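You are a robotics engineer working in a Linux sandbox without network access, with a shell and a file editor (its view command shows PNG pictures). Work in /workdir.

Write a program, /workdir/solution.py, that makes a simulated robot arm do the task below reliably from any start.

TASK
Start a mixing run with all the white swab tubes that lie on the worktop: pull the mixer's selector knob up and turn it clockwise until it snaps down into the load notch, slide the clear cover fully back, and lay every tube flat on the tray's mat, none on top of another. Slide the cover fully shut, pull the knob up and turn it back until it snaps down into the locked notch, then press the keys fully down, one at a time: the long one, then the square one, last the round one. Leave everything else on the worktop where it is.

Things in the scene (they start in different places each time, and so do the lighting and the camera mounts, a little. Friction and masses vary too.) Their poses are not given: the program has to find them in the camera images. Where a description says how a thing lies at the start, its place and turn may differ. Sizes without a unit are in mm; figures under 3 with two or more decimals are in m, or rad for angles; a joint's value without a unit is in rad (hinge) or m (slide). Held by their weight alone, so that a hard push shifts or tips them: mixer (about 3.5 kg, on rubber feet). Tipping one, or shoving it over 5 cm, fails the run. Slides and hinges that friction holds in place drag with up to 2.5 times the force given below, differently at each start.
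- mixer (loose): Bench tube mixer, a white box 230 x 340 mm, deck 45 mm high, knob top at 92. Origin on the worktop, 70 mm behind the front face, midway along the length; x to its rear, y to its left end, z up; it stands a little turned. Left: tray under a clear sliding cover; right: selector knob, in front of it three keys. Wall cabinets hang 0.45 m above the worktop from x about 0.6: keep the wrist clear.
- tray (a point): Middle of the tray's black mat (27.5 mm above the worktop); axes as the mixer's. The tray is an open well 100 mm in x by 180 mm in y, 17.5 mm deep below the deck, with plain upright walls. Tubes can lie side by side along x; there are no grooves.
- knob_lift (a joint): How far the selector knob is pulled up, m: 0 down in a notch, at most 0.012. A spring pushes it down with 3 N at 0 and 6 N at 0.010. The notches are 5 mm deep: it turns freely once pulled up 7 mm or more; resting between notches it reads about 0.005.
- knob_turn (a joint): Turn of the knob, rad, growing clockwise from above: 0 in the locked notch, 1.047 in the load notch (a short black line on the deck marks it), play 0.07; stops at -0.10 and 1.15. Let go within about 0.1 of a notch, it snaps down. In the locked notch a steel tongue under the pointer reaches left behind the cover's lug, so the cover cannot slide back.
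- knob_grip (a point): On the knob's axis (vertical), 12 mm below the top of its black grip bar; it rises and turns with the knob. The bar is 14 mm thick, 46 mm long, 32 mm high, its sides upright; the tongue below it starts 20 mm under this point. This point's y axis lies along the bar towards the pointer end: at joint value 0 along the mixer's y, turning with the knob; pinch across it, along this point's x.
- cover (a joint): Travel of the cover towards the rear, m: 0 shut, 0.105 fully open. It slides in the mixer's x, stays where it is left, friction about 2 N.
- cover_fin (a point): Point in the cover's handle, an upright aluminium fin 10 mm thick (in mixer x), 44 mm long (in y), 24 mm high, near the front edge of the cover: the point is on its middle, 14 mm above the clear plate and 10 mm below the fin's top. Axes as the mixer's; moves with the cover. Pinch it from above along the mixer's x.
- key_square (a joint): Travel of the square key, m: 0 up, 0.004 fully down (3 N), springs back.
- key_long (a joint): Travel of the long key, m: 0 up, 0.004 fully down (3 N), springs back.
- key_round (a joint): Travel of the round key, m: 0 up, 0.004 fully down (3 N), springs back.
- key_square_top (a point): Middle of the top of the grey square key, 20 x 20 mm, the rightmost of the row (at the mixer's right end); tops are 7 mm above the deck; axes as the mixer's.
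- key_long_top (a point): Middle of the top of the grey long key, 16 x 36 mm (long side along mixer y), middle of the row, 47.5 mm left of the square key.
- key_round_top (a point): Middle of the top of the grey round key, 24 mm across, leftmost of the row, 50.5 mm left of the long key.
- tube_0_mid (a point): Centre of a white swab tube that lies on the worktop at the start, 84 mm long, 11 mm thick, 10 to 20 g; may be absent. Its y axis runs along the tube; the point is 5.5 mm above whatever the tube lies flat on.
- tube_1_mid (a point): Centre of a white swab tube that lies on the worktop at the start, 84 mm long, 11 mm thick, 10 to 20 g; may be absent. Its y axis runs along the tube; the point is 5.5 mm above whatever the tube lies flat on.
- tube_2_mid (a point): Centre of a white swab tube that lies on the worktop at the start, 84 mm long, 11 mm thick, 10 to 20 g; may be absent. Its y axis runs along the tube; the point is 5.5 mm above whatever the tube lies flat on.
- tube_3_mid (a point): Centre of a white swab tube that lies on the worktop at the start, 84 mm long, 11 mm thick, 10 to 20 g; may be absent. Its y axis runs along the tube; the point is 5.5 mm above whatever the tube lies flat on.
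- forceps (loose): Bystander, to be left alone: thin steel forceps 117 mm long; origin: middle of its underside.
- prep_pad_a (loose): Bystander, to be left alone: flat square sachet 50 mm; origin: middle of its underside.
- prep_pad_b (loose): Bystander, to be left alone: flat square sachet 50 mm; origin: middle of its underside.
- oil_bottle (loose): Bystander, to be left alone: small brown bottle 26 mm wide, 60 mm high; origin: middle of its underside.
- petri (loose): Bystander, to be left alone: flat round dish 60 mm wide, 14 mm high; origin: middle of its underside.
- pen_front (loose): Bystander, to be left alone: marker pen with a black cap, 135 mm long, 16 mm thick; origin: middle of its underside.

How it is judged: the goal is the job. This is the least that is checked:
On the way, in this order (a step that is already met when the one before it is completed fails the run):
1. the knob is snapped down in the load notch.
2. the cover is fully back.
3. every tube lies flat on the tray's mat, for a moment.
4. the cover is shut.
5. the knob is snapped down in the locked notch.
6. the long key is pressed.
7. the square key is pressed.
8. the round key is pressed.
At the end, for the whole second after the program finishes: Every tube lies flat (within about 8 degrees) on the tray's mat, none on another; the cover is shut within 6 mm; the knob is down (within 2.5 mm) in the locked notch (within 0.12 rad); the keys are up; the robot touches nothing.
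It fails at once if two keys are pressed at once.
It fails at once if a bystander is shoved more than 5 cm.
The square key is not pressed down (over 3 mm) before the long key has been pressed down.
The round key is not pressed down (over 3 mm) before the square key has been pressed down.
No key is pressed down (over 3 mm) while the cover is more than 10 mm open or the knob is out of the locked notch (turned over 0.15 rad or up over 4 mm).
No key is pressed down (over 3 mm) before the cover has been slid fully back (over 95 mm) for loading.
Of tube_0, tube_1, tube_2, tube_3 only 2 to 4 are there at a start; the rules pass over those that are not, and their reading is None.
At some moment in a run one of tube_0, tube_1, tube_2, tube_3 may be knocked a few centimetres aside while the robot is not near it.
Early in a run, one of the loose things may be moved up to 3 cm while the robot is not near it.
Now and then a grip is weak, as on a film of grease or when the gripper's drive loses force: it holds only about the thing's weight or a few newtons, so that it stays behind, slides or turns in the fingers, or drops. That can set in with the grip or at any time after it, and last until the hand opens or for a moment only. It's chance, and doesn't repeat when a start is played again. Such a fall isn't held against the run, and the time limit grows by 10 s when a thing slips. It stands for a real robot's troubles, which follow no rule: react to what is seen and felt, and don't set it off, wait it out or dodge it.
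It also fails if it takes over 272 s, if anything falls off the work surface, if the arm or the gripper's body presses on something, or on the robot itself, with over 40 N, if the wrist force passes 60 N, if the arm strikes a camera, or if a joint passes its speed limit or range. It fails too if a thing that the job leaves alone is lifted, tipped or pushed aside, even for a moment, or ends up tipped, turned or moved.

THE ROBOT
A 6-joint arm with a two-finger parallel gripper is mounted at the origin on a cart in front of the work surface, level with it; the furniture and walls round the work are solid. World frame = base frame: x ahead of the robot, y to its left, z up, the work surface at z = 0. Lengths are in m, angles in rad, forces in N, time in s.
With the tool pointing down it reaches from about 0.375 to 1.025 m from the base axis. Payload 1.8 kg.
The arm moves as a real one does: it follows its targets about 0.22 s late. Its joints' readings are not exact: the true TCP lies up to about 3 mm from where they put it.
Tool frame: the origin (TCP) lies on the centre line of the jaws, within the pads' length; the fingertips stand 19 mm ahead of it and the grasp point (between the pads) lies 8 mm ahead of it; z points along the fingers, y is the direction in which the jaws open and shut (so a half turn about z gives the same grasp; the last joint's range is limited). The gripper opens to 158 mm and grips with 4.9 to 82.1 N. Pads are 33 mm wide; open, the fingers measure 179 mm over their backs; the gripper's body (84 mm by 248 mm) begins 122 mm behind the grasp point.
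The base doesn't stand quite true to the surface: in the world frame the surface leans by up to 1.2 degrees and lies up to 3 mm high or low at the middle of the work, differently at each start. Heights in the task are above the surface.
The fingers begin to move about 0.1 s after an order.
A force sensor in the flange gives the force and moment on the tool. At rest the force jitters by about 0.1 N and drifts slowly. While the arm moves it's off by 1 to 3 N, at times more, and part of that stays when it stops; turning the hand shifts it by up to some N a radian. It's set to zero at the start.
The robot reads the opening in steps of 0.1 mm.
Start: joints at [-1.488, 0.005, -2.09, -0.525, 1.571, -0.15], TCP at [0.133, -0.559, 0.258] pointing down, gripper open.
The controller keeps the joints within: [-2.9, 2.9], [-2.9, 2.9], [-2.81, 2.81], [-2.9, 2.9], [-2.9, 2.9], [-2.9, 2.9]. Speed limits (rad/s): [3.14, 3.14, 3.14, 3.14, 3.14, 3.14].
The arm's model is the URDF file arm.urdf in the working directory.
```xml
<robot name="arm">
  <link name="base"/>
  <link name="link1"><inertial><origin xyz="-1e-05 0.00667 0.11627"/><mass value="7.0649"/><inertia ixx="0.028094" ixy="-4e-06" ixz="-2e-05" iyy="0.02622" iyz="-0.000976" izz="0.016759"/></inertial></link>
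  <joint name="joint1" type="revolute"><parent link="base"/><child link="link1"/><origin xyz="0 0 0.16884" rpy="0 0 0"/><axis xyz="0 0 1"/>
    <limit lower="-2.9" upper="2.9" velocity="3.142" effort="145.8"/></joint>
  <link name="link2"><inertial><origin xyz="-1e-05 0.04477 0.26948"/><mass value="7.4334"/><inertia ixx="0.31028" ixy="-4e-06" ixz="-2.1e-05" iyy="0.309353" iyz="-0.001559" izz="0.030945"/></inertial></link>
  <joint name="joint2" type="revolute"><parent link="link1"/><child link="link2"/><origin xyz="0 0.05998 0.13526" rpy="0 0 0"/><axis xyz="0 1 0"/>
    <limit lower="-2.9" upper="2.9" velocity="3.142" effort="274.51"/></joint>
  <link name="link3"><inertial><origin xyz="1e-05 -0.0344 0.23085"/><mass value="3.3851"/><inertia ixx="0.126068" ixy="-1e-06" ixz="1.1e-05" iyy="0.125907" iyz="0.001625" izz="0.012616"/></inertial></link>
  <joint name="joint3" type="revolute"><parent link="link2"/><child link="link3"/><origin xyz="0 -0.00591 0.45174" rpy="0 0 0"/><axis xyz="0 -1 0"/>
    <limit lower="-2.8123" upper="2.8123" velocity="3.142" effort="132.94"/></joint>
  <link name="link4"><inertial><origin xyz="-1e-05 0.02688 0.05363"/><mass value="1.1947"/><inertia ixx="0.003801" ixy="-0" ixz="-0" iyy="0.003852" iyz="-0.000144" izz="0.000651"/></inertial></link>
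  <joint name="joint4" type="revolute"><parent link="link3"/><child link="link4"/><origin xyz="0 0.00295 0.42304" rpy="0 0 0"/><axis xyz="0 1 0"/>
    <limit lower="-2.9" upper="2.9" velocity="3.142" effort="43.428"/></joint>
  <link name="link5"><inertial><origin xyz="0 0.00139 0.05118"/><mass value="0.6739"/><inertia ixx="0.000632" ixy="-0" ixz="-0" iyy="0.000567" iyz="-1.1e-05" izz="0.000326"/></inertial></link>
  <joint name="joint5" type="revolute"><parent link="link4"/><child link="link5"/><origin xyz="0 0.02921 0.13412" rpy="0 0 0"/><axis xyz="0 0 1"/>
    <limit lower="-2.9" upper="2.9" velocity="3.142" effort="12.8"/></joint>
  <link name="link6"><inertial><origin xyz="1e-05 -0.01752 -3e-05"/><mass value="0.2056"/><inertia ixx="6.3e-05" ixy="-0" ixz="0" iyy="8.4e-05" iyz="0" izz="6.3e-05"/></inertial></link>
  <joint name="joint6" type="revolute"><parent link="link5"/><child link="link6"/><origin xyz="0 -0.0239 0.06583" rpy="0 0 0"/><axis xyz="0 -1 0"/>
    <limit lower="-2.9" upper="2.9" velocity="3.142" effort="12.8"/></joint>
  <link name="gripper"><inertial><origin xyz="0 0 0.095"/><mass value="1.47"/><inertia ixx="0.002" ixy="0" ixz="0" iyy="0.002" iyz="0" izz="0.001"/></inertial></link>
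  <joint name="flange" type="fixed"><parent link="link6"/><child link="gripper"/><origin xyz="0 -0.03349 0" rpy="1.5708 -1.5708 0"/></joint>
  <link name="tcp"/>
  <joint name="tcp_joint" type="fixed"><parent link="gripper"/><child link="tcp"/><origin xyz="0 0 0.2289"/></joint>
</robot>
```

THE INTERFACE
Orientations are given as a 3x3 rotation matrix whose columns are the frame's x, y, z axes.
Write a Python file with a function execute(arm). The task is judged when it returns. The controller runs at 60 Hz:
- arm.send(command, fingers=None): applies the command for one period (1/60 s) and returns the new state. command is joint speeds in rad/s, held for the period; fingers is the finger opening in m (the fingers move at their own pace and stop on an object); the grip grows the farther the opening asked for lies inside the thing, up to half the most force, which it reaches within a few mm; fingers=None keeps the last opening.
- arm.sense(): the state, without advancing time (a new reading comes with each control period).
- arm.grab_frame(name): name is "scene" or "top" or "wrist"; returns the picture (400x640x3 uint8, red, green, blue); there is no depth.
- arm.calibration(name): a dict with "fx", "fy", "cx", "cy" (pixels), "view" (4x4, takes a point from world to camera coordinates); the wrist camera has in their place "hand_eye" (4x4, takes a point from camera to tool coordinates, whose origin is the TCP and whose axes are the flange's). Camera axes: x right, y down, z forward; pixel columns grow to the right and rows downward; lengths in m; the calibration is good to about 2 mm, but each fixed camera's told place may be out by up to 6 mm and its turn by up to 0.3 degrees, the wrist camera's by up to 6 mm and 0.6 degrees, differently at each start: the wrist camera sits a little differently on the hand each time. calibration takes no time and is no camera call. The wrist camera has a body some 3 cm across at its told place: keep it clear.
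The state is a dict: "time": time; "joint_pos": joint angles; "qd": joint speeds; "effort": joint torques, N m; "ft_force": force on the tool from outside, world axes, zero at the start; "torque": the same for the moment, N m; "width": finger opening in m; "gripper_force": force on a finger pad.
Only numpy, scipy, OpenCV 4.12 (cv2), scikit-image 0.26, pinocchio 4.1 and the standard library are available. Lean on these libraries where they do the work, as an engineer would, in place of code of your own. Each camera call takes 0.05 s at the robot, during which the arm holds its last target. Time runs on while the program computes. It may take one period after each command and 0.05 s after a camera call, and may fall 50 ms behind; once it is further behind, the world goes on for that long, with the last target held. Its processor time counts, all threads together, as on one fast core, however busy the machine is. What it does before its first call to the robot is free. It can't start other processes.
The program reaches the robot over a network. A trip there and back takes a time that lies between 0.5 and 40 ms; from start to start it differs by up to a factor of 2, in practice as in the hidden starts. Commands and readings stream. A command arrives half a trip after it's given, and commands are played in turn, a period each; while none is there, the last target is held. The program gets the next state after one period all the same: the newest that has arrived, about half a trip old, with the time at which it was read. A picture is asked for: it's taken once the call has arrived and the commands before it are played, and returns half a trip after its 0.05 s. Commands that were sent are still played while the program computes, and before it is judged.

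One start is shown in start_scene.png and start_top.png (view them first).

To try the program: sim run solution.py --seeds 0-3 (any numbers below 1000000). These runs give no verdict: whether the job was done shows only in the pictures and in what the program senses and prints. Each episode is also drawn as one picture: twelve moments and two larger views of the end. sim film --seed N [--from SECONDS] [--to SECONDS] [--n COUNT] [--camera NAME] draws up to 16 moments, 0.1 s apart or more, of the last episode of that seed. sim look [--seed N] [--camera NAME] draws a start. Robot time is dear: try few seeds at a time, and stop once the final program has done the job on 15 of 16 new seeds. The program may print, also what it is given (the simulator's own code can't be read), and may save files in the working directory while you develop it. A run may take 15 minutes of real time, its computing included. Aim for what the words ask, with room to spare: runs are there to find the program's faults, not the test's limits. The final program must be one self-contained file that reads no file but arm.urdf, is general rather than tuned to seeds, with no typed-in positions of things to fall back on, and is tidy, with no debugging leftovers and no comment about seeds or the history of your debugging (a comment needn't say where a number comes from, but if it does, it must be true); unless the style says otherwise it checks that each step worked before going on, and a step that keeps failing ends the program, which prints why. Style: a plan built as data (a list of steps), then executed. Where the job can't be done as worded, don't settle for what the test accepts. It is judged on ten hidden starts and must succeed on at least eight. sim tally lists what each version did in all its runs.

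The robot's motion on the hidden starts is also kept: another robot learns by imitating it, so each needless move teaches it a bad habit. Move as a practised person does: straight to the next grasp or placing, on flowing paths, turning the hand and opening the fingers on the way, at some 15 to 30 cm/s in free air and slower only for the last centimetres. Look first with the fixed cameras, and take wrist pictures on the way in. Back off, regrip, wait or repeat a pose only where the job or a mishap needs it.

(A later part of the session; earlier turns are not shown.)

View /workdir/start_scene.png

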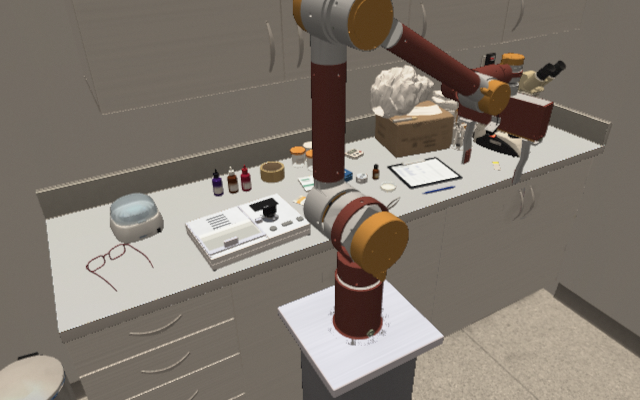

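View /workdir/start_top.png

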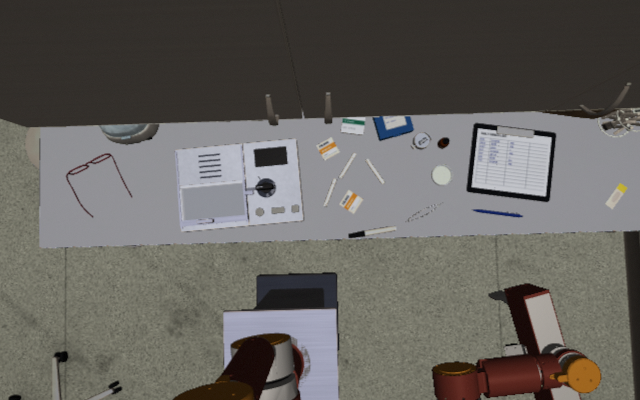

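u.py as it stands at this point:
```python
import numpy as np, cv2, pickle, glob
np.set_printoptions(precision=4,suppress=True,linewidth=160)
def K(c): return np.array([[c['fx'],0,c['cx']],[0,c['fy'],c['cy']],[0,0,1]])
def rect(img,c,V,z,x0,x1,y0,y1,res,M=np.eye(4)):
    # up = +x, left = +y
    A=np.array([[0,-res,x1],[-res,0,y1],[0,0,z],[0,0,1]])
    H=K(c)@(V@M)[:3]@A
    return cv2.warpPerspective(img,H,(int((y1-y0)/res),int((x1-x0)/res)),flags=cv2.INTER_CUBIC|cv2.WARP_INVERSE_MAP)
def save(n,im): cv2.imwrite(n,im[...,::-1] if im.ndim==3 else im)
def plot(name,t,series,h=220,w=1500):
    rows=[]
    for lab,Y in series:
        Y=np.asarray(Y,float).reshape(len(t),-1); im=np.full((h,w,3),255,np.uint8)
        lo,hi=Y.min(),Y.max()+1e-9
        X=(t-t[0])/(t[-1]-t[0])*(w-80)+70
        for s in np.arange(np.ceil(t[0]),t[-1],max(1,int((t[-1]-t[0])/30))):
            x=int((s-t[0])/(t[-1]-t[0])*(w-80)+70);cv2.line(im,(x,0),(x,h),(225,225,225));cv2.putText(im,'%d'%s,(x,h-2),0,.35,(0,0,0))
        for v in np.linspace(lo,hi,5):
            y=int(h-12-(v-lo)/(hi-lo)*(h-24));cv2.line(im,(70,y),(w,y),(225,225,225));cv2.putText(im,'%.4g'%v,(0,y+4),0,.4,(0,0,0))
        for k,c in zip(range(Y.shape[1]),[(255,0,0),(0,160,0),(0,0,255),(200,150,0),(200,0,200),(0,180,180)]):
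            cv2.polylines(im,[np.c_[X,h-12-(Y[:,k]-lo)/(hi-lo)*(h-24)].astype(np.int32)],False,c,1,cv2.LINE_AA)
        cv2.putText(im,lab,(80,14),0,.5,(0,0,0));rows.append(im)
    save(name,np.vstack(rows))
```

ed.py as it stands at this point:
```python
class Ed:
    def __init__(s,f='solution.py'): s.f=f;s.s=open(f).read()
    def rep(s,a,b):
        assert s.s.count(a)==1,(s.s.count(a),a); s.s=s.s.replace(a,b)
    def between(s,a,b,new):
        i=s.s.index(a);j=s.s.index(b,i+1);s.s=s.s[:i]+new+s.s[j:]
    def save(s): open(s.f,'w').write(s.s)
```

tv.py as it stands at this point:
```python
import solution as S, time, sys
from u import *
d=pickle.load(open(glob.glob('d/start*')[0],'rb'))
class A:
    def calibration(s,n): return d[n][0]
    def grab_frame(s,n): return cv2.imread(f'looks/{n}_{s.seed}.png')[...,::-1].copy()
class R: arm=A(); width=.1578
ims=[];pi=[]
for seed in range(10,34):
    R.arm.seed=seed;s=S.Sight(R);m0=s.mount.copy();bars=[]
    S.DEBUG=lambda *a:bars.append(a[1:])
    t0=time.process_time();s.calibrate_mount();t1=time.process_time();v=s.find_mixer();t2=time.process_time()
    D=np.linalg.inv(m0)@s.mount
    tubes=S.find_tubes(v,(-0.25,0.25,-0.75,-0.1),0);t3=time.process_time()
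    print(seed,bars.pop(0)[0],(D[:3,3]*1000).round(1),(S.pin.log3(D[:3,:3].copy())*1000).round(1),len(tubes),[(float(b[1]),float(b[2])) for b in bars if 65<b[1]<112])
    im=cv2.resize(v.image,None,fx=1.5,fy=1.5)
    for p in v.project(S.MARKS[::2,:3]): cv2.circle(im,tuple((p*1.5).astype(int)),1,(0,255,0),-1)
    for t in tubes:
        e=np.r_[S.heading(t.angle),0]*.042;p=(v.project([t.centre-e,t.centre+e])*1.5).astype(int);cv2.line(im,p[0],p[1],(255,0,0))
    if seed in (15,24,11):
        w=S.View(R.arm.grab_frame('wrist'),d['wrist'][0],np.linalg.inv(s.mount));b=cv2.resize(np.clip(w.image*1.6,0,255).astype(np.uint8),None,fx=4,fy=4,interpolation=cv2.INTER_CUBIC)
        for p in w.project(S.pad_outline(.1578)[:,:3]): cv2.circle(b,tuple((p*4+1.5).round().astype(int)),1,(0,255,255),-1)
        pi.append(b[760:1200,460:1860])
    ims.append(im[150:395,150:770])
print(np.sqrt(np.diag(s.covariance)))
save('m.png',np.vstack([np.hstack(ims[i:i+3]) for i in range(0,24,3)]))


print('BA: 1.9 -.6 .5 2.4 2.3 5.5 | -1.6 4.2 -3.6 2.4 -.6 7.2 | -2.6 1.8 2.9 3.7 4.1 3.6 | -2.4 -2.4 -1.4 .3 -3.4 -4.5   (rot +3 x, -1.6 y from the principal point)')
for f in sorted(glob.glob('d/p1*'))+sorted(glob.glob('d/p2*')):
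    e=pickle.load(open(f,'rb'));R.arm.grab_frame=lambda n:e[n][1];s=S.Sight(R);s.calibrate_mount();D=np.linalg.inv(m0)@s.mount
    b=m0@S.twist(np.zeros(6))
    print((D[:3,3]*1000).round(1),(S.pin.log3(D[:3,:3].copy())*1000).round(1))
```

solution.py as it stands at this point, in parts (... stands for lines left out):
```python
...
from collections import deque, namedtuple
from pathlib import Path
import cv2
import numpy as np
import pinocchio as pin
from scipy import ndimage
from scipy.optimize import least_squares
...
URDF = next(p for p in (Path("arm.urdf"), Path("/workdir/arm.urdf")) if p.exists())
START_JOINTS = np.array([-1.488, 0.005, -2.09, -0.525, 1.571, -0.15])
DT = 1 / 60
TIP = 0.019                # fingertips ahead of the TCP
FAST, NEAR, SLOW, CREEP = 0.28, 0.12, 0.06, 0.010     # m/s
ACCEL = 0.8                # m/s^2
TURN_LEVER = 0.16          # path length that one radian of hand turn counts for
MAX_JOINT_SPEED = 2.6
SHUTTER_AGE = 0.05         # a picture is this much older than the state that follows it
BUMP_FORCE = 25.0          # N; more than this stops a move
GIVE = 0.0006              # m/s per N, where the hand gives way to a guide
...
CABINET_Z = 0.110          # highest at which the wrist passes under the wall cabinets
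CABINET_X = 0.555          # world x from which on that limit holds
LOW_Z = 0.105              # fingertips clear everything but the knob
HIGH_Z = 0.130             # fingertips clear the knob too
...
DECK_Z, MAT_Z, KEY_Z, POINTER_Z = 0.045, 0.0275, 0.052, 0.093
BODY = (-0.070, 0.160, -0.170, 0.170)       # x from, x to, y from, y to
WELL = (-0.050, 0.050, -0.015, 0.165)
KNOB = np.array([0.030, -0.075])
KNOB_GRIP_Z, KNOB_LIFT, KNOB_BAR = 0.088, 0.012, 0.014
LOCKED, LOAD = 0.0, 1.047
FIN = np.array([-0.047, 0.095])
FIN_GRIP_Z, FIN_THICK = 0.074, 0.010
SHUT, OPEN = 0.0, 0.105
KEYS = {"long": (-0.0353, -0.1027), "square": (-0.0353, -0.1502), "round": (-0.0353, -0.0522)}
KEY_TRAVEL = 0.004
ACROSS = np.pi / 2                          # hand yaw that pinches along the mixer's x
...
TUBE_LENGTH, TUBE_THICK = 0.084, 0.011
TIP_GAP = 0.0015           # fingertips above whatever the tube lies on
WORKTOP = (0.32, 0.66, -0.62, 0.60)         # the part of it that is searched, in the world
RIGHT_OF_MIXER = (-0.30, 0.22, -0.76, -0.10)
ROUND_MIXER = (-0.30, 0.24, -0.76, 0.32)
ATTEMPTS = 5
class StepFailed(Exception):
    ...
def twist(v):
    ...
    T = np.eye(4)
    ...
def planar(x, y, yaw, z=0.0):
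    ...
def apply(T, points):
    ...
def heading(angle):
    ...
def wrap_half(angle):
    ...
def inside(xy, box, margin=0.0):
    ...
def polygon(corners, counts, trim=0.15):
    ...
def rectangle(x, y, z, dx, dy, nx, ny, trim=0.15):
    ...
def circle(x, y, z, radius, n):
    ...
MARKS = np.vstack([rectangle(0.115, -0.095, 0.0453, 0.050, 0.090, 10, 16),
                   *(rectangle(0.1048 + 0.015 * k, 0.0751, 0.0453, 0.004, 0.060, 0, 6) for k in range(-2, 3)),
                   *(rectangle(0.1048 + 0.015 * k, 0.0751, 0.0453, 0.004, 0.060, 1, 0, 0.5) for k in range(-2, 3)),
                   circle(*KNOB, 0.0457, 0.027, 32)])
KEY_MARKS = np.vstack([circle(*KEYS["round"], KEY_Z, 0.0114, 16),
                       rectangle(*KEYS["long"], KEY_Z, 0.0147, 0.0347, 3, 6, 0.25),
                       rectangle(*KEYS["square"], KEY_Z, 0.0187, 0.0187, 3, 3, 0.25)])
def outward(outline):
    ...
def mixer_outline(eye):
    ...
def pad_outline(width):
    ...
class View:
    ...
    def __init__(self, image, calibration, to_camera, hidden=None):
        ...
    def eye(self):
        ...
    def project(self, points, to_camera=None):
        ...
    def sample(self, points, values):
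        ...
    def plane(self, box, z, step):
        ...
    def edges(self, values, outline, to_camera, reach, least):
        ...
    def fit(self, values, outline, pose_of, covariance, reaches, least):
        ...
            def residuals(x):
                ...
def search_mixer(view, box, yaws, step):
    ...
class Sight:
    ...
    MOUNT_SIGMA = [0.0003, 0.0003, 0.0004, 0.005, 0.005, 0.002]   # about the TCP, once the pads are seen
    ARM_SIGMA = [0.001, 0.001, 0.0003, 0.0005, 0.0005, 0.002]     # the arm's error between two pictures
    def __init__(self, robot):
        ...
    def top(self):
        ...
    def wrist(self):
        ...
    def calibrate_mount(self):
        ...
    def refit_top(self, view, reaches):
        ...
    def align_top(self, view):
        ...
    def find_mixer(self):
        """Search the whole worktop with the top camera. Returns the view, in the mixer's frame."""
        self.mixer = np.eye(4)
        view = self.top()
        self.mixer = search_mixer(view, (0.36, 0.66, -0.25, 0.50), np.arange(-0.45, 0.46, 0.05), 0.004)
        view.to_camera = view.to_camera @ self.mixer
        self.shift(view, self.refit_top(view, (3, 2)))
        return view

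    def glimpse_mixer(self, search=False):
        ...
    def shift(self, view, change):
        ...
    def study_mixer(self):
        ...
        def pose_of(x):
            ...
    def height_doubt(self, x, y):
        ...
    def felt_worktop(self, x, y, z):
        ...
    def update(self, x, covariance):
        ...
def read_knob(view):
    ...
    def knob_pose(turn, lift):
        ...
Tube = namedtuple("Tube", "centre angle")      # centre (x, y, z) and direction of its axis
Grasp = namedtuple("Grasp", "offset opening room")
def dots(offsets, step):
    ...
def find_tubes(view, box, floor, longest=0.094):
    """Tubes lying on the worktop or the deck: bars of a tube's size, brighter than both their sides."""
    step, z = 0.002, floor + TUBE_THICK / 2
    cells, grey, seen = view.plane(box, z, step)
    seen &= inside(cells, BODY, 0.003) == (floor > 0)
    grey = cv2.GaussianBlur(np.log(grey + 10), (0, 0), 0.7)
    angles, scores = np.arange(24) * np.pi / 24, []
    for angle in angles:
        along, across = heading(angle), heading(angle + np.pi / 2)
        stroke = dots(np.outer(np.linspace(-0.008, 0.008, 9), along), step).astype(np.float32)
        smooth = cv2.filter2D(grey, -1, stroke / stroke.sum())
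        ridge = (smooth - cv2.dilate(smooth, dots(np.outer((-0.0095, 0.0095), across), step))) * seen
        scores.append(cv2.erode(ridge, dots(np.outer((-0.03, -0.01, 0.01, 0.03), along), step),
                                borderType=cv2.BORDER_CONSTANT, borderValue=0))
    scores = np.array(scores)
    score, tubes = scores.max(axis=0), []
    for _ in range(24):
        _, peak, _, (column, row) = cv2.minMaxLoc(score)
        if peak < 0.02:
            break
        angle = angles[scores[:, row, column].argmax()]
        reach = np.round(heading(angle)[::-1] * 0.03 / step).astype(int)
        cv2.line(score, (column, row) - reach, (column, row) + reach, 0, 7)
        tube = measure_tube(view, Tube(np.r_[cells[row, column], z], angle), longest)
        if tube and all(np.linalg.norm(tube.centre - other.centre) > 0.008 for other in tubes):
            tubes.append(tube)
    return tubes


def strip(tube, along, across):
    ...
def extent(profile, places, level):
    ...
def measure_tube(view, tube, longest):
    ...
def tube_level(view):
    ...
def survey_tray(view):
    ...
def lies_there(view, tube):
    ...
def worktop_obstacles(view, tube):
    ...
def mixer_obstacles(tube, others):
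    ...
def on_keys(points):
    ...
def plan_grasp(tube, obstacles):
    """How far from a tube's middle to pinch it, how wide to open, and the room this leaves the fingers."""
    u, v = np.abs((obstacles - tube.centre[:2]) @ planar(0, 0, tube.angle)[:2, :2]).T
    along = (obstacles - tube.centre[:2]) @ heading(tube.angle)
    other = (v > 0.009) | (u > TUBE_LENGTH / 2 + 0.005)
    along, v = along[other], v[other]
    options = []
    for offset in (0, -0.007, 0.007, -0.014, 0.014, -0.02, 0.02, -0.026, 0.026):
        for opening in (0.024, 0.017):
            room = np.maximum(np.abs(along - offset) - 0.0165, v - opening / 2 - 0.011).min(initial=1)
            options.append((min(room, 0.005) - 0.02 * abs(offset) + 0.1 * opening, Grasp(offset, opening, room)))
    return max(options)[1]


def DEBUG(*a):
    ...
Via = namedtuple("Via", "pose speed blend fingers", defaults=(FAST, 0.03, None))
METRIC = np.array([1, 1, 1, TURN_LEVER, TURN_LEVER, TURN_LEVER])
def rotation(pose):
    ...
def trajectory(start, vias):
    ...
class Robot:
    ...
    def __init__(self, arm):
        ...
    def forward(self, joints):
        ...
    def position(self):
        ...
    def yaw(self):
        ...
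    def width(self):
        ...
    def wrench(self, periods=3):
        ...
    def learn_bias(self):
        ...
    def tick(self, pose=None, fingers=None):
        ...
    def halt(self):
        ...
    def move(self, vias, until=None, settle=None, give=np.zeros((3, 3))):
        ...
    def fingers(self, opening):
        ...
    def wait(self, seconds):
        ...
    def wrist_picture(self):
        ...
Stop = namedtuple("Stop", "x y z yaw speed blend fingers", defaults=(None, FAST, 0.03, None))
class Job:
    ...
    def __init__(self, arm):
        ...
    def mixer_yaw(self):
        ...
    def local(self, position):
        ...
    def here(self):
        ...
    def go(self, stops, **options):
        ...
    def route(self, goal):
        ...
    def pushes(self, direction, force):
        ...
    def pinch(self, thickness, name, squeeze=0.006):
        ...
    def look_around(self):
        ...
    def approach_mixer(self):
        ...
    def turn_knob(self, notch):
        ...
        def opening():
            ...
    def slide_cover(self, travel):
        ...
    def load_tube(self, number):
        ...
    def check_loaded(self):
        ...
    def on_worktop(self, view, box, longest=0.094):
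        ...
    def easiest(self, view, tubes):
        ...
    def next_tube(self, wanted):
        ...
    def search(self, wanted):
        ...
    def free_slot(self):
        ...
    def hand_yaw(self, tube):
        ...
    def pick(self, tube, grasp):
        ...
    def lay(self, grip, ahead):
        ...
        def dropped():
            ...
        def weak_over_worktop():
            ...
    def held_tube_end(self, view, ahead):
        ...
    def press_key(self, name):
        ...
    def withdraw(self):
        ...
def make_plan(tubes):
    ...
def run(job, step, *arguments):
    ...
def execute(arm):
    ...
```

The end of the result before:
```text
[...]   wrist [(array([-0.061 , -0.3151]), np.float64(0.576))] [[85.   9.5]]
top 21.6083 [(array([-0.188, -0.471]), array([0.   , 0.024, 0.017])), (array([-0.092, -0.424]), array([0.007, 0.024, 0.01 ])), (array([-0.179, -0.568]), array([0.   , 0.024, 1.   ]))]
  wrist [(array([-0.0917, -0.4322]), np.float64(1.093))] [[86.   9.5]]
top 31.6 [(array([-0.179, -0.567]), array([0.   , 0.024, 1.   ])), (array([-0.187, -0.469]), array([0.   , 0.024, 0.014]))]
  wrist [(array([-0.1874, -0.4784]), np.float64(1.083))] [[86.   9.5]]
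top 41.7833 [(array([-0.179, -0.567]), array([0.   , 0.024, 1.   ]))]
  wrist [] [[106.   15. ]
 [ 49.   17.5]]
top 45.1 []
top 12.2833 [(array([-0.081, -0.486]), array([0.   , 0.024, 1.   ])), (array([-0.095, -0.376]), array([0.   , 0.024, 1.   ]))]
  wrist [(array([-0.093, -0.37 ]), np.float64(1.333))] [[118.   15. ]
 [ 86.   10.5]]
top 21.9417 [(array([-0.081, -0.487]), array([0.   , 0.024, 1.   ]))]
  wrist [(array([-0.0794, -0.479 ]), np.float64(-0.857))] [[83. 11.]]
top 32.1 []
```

```bash
cd /workdir; python - <<'E'
from u import *
m=cv2.imread('m.png');cv2.imwrite('m2.png',cv2.resize(m[245*7:245*8,0:620],None,fx=2.5,fy=2.5))
E
mkdir -p looks; for s in $(seq 34 69); do f=$(sim look --seed $s --camera top | sed 's/picture: //'); mv $f looks/top_$s.png; done
```

View /workdir/m2.png

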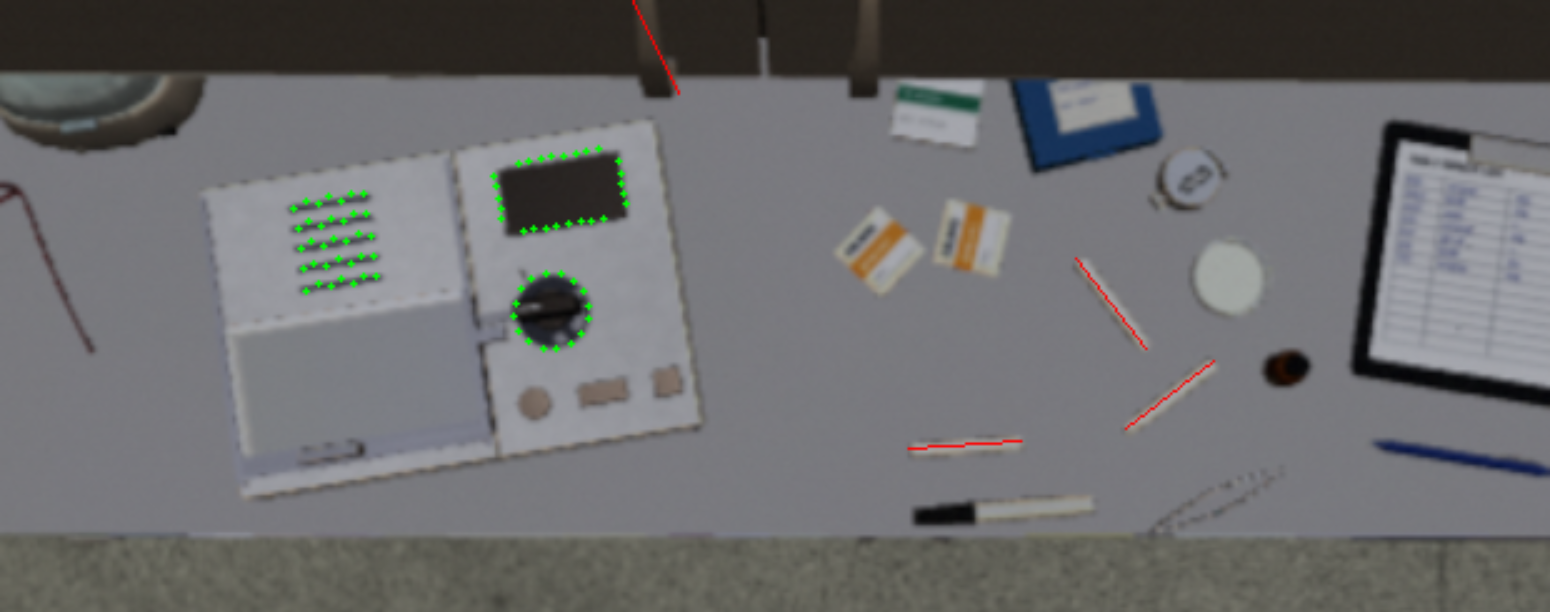

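```bash
cd /workdir; python - <<'E'
from ed import Ed
e=Ed()
e.rep("other = (v > 0.009) | (u > TUBE_LENGTH / 2 + 0.005)","other = (v > 0.0115) | (u > TUBE_LENGTH / 2 + 0.007)        # not the tube's own blurred outline")
e.save()
E
cat > tv2.py <<'E'
import solution as S, time, sys
from u import *
d=pickle.load(open(glob.glob('d/start*')[0],'rb'))
class A:
    def calibration(s,n): return d[n][0]
    def grab_frame(s,n): return cv2.imread(f'looks/{n}_{s.seed}.png')[...,::-1].copy()
class R: arm=A(); width=.1578
ims=[]
for seed in range(10,70):
    R.arm.seed=seed;s=S.Sight(R);v=s.find_mixer();J=S.Job.__new__(S.Job);J.sight=s
    t0=time.process_time();tubes=J.on_worktop(v,S.RIGHT_OF_MIXER);t1=time.process_time();t2=J.on_worktop(v,S.ROUND_MIXER,.11)
    G=[S.plan_grasp(t,S.worktop_obstacles(v,t)) for t in tubes]
    print(seed,s.mixer[:2,3].round(2),round(J.mixer_yaw,2),len(tubes),len(t2),'%.2f'%(t1-t0),[tuple(int(round(x*1000)) for x in g) for g in G if g.room<.005 or g.offset])
    im=cv2.resize(v.image,None,fx=1.2,fy=1.2)
    for p in v.project(S.MARKS[::3,:3]): cv2.circle(im,tuple((p*1.2).astype(int)),1,(0,255,0),-1)
    for T,c in ((t2,(0,0,255)),(tubes,(255,0,0))):
      for t in T:
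        e=np.r_[S.heading(t.angle),0]*.042;p=(v.project([t.centre-e,t.centre+e])*1.2).astype(int);cv2.line(im,p[0],p[1],c)
    ims.append(cv2.putText(im[125:315,140:610].copy(),str(seed),(2,14),0,.5,(255,255,0)))
save('m.png',np.vstack([np.hstack(ims[i:i+4]) for i in range(24,60,4)]))
E
OMP_NUM_THREADS=1 python tv2.py
```

View /workdir/m.png

```text
10 [0.51 0.12] 0.11 4 4 0.08 []
11 [0.44 0.19] 0.17 4 5 0.06 []
12 [0.45 0.09] 0.05 4 4 0.05 []
13 [0.46 0.13] 0.22 2 2 0.06 []
14 [0.43 0.1 ] 0.26 4 4 0.07 []
15 [0.55 0.07] 0.06 4 4 0.06 []
16 [0.44 0.14] 0.12 4 4 0.08 []
17 [0.44 0.11] 0.14 2 2 0.07 []
18 [0.44 0.06] 0.07 4 4 0.06 []
19 [0.44 0.08] 0.08 3 3 0.06 []
20 [0.43 0.11] 0.18 2 2 0.06 []
21 [0.49 0.04] 0.05 4 4 0.05 []
22 [0.43 0.17] 0.17 4 4 0.06 []
23 [0.46 0.14] 0.04 2 2 0.05 []
24 [0.45 0.08] 0.15 3 3 0.06 []
25 [0.45 0.13] 0.11 2 2 0.05 []
26 [0.44 0.2 ] 0.2 2 2 0.06 []
27 [0.47 0.16] 0.09 3 3 0.06 []
28 [0.44 0.08] 0.07 2 2 0.07 []
29 [0.42 0.12] 0.1 4 4 0.07 []
30 [0.46 0.07] 0.16 2 2 0.07 []
31 [0.45 0.13] 0.14 3 3 0.07 []
32 [0.43 0.12] 0.12 2 2 0.05 []
33 [0.43 0.12] 0.11 3 3 0.07 []
34 [0.45 0.16] 0.21 4 4 0.06 []
35 [0.45 0.18] 0.24 2 2 0.05 []
36 [0.42 0.14] 0.14 3 3 0.05 []
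37 [0.44 0.18] 0.18 2 2 0.06 []
38 [0.44 0.18] 0.18 3 4 0.05 []
39 [0.46 0.07] 0.13 2 2 0.06 []
40 [0.47 0.11] 0.03 4 4 0.07 []
41 [0.46 0.1 ] 0.22 3 3 0.06 []
42 [0.43 0.08] 0.07 2 2 0.06 []
43 [0.46 0.1 ] 0.25 3 3 0.06 []
44 [0.44 0.13] 0.17 4 4 0.06 []
45 [0.43 0.08] 0.23 4 4 0.05 []
46 [0.46 0.15] 0.19 3 3 0.06 []
47 [0.5 0.1] 0.1 4 4 0.07 []
48 [0.43 0.12] 0.22 4 4 0.06 []
49 [0.44 0.12] 0.15 3 3 0.05 []
50 [0.45 0.13] 0.24 2 2 0.04 []
51 [0.47 0.2 ] 0.07 3 3 0.04 []
52 [0.5  0.05] 0.05 2 2 0.04 []
53 [0.44 0.1 ] 0.09 4 4 0.05 []
54 [0.44 0.09] 0.17 3 3 0.04 []
55 [0.43 0.22] 0.11 4 4 0.05 []
56 [0.44 0.08] 0.23 2 2 0.04 []
57 [0.44 0.17] 0.04 4 4 0.05 []
58 [0.46 0.2 ] 0.08 3 3 0.06 []
59 [0.43 0.13] 0.14 2 2 0.05 []
60 [0.46 0.06] 0.25 4 4 0.05 []
61 [0.45 0.12] 0.21 4 4 0.06 []
62 [0.42 0.09] 0.11 2 2 0.05 []
63 [0.45 0.08] 0.15 4 4 0.05 []
64 [0.41 0.16] 0.11 4 4 0.07 []
65 [0.43 0.12] 0.1 3 3 0.05 []
66 [0.45 0.07] 0.19 4 4 0.05 []
67 [0.43 0.14] 0.1 3 3 0.06 []
68 [0.43 0.11] 0.16 2 2 0.05 []
69 [0.44 0.09] 0.21 2 2 0.05 []
```

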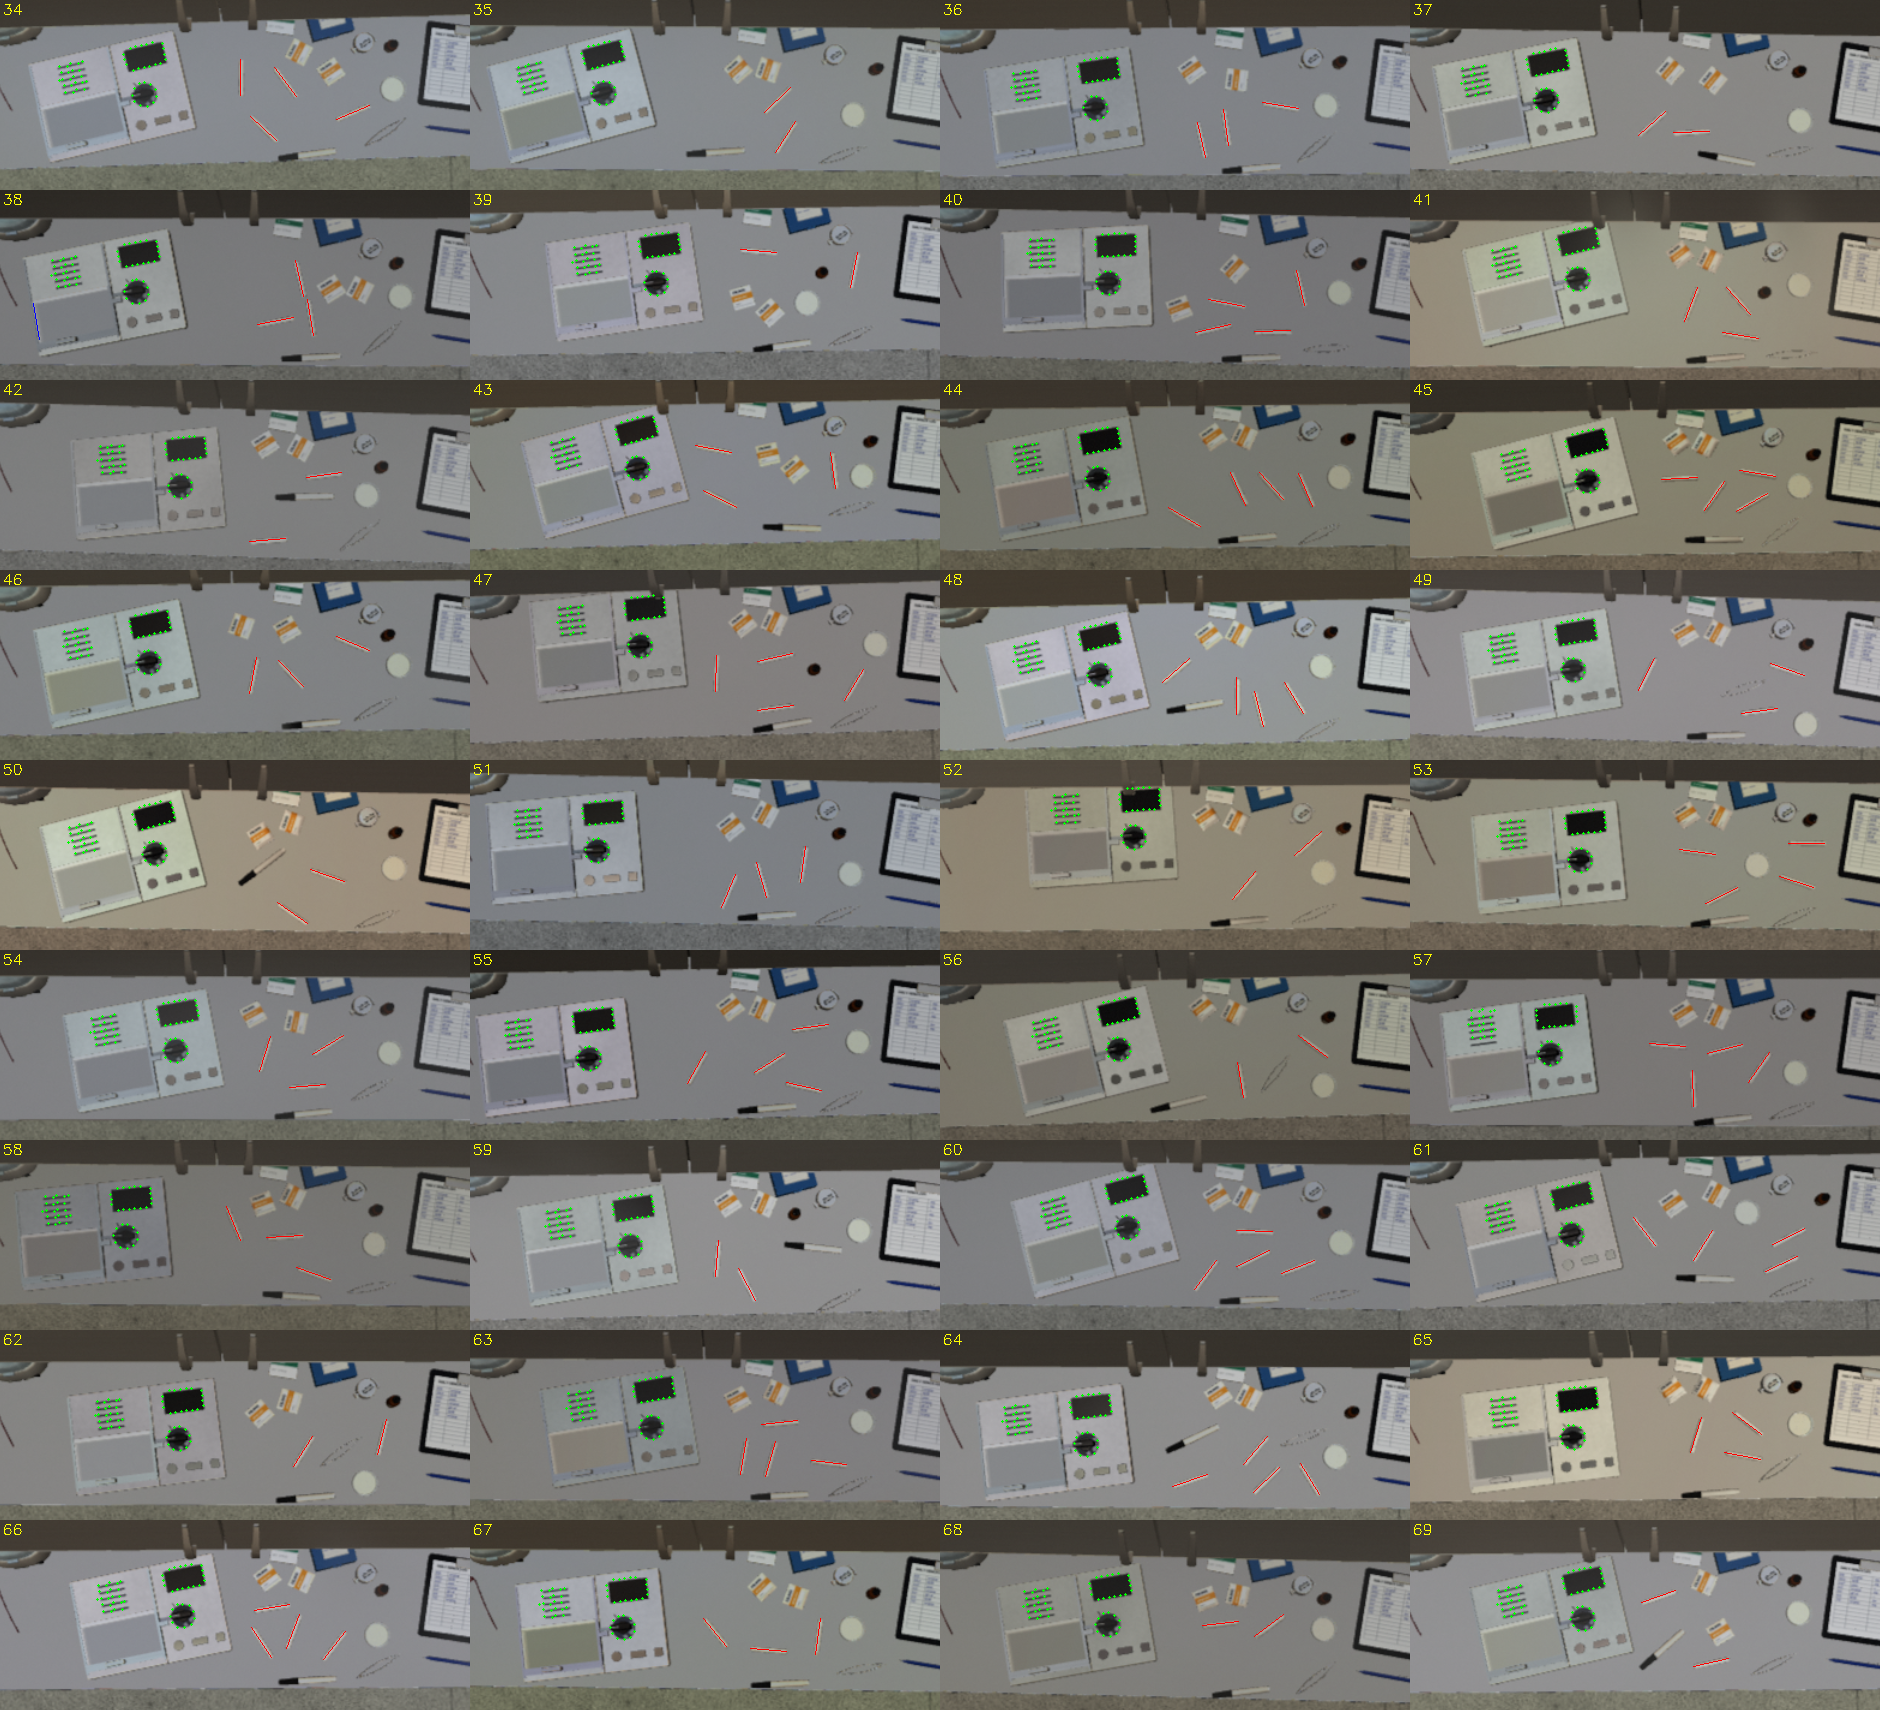

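```bash
cd /workdir; python - <<'E'
from ed import Ed
e=Ed()
e.rep('''    seen &= inside(cells, BODY, 0.003) == (floor > 0)
''','''    if floor == 0:
        at_deck = cells + (view.eye[:2] - cells) * (DECK_Z + 0.003 - z) / (view.eye[2] - z)
        seen &= ~inside(cells, BODY, 0.002) & ~inside(at_deck, BODY, 0.002)
''')
e.rep('''        self.shift(view, self.refit_top(view, (3, 2)))
''','''        self.shift(view, search_mixer(view, (-0.016, 0.016, -0.016, 0.016), np.arange(-0.12, 0.13, 0.02), 0.002))
        self.shift(view, self.refit_top(view, (2, 2)))
''')
e.save()
E
OMP_NUM_THREADS=1 python tv2.py | awk '$1==57||$1==38||$1==11||$1==15'; cat solution.py devtail.py > dev.py; time sim run dev.py --seeds 1,15 | grep -v -E "study|glimpse"
```

```text
11 [0.44 0.19] 0.17 4 4 0.04 []
15 [0.55 0.07] 0.06 4 4 0.06 []
38 [0.44 0.18] 0.18 3 3 0.06 []
57 [0.43 0.17] 0.12 4 4 0.07 []
seed 1: ran (65.18 s, 0.89 s of it while the program computed)
  peaks (forces smoothed over 0.04 s; joint_speed as a share of its limit): {'wrist_N': 27.05, 'joint_speed': 0.49}
  printed:
    tag 12483
    0.00 pads 111 0 0 0
    6.58 lift [ 8.72  1.27 -6.82  0.26 -2.51  0.13] [ 0.0297 -0.0751  0.0962]
    8.45 knob 1.0337 0.0004
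    12.45 cover 0.1039 0.0099
    12.82 top error [-0.0015  0.009 ]
    15.37 tube [ 0.0003 -0.0001  0.    ] -0.0032 Grasp(offset=0, opening=0.024, room=np.float64(1.0))
    16.75 touched [-0.0613 -0.3147 -0.0007] True
    19.58 end 0.042 0.0
    20.53 placed [-0.0012  0.1322  0.0489] 0.0106
    20.88 known True
    23.97 tube [-0.0008  0.0016  0.    ] 0.0005 Grasp(offset=0, opening=0.024, room=np.float64(1.0))
    28.20 end 0.0415 0.0
    29.15 placed [-0.0006  0.0942  0.0489] 0.0106
    29.50 known True
    32.69 tube [-0.0007  0.0014  0.    ] -0.0015 Grasp(offset=0, opening=0.024, room=np.float64(0.017499999999999988))
    37.04 end 0.042 0.0
    38.06 placed [-0.0005  0.0563  0.0492] 0.0105
    38.42 known True
    41.79 tube [-0.001 -0.001  0.   ] 0.0037 Grasp(offset=0, opening=0.024, room=np.float64(1.0))
    46.26 end 0.0425 0.0
    47.11 placed [-0.0017  0.0182  0.051 ] 0.0105
    47.48 known False
    48.82 blob [-0.008  0.088] 3.14 0.082 0.009 755
    48.82 blob [-0.001  0.018] 3.14 0.084 0.009 757
    48.82 blob [-0.001  0.133] 3.14 0.084 0.01 827
    48.82 blob [-0.     0.105] 3.11 0.0842 0.0101 810
    52.66 cover 0.0 0.0099
    56.71 lift [ 8.94  1.25 -7.    0.35 -2.59  0.16] [ 0.0298 -0.0749  0.096 ]
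    58.44 knob 0.0299 -0.0008
    60.06 key True 0.0026
    61.39 key True 0.0026
    62.89 key True 0.0027
    62.96 >>> withdraw: the hand ran into something
    63.81 >>> The mixing run is started.
seed 15: ran (61.63 s, 0.49 s of it while the program computed)
  peaks (forces smoothed over 0.04 s; joint_speed as a share of its limit): {'wrist_N': 38.95, 'joint_speed': 0.49}
  printed:
    tag 11839
    0.00 pads 103 0 0 0
    6.09 lift [ 9.31 -0.73 -6.3  -0.3  -2.79  0.12] [ 0.0297 -0.0751  0.0961]
    7.97 knob 1.0433 -0.0003
    12.08 cover 0.1042 0.01
    12.45 top error [0.0021 0.0042]
    14.50 tube [-0.0011 -0.0006  0.    ] -0.0083 Grasp(offset=0, opening=0.024, room=np.float64(0.01150000000000001))
    15.97 touched [-0.1118 -0.1884 -0.0016] True
    18.62 end 0.0435 0.0
    19.57 placed [-0.0028  0.1322  0.0488] 0.0106
    19.92 known True
    22.34 tube [-0.001 -0.     0.   ] 0.0003 Grasp(offset=0, opening=0.024, room=np.float64(1.0))
    25.91 end 0.0435 0.0
    26.82 placed [-0.0029  0.0941  0.0496] 0.0105
    27.19 known True
    29.86 tube [ 0.0008 -0.0001  0.    ] -0.0089 Grasp(offset=0, opening=0.024, room=np.float64(1.0))
    33.69 end 0.043 0.0
    34.52 placed [-0.0021  0.0562  0.0516] 0.0104
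    34.89 known True
    37.91 tube [0.0013 0.0012 0.    ] 0.0036 Grasp(offset=0.02, opening=0.017, room=np.float64(0.0029999999999999957))
    42.11 end 0.023 -0.02
    42.92 placed [0.0183 0.0182 0.0528] 0.0102
    43.64 >>> load_tube 4: the tube did not come down flat
    45.04 blob [-0.002  0.018] 0.0 0.084 0.009 840
    45.04 blob [-0.002  0.095] 3.14 0.084 0.01 859
    45.04 blob [-0.002  0.133] 0.0 0.085 0.01 865
    45.04 blob [-0.001  0.057] 3.13 0.0841 0.0099 837
    48.86 cover 0.0 0.0099
    52.89 lift [ 9.85 -0.63 -6.3  -0.13 -2.89  0.09] [ 0.0304 -0.0748  0.0961]
    54.65 knob 0.0183 -0.0003
    56.37 key True 0.0039
    57.82 key True 0.004
    59.42 key True 0.004
    60.27 >>> The mixing run is started.
seed 1 drawn, picture: /workdir/pics/film_14_1.png
seed 15 drawn, picture: /workdir/pics/film_14_15.png
2 run

real	1m56.715s
user	0m0.035s
sys	0m0.013s
```

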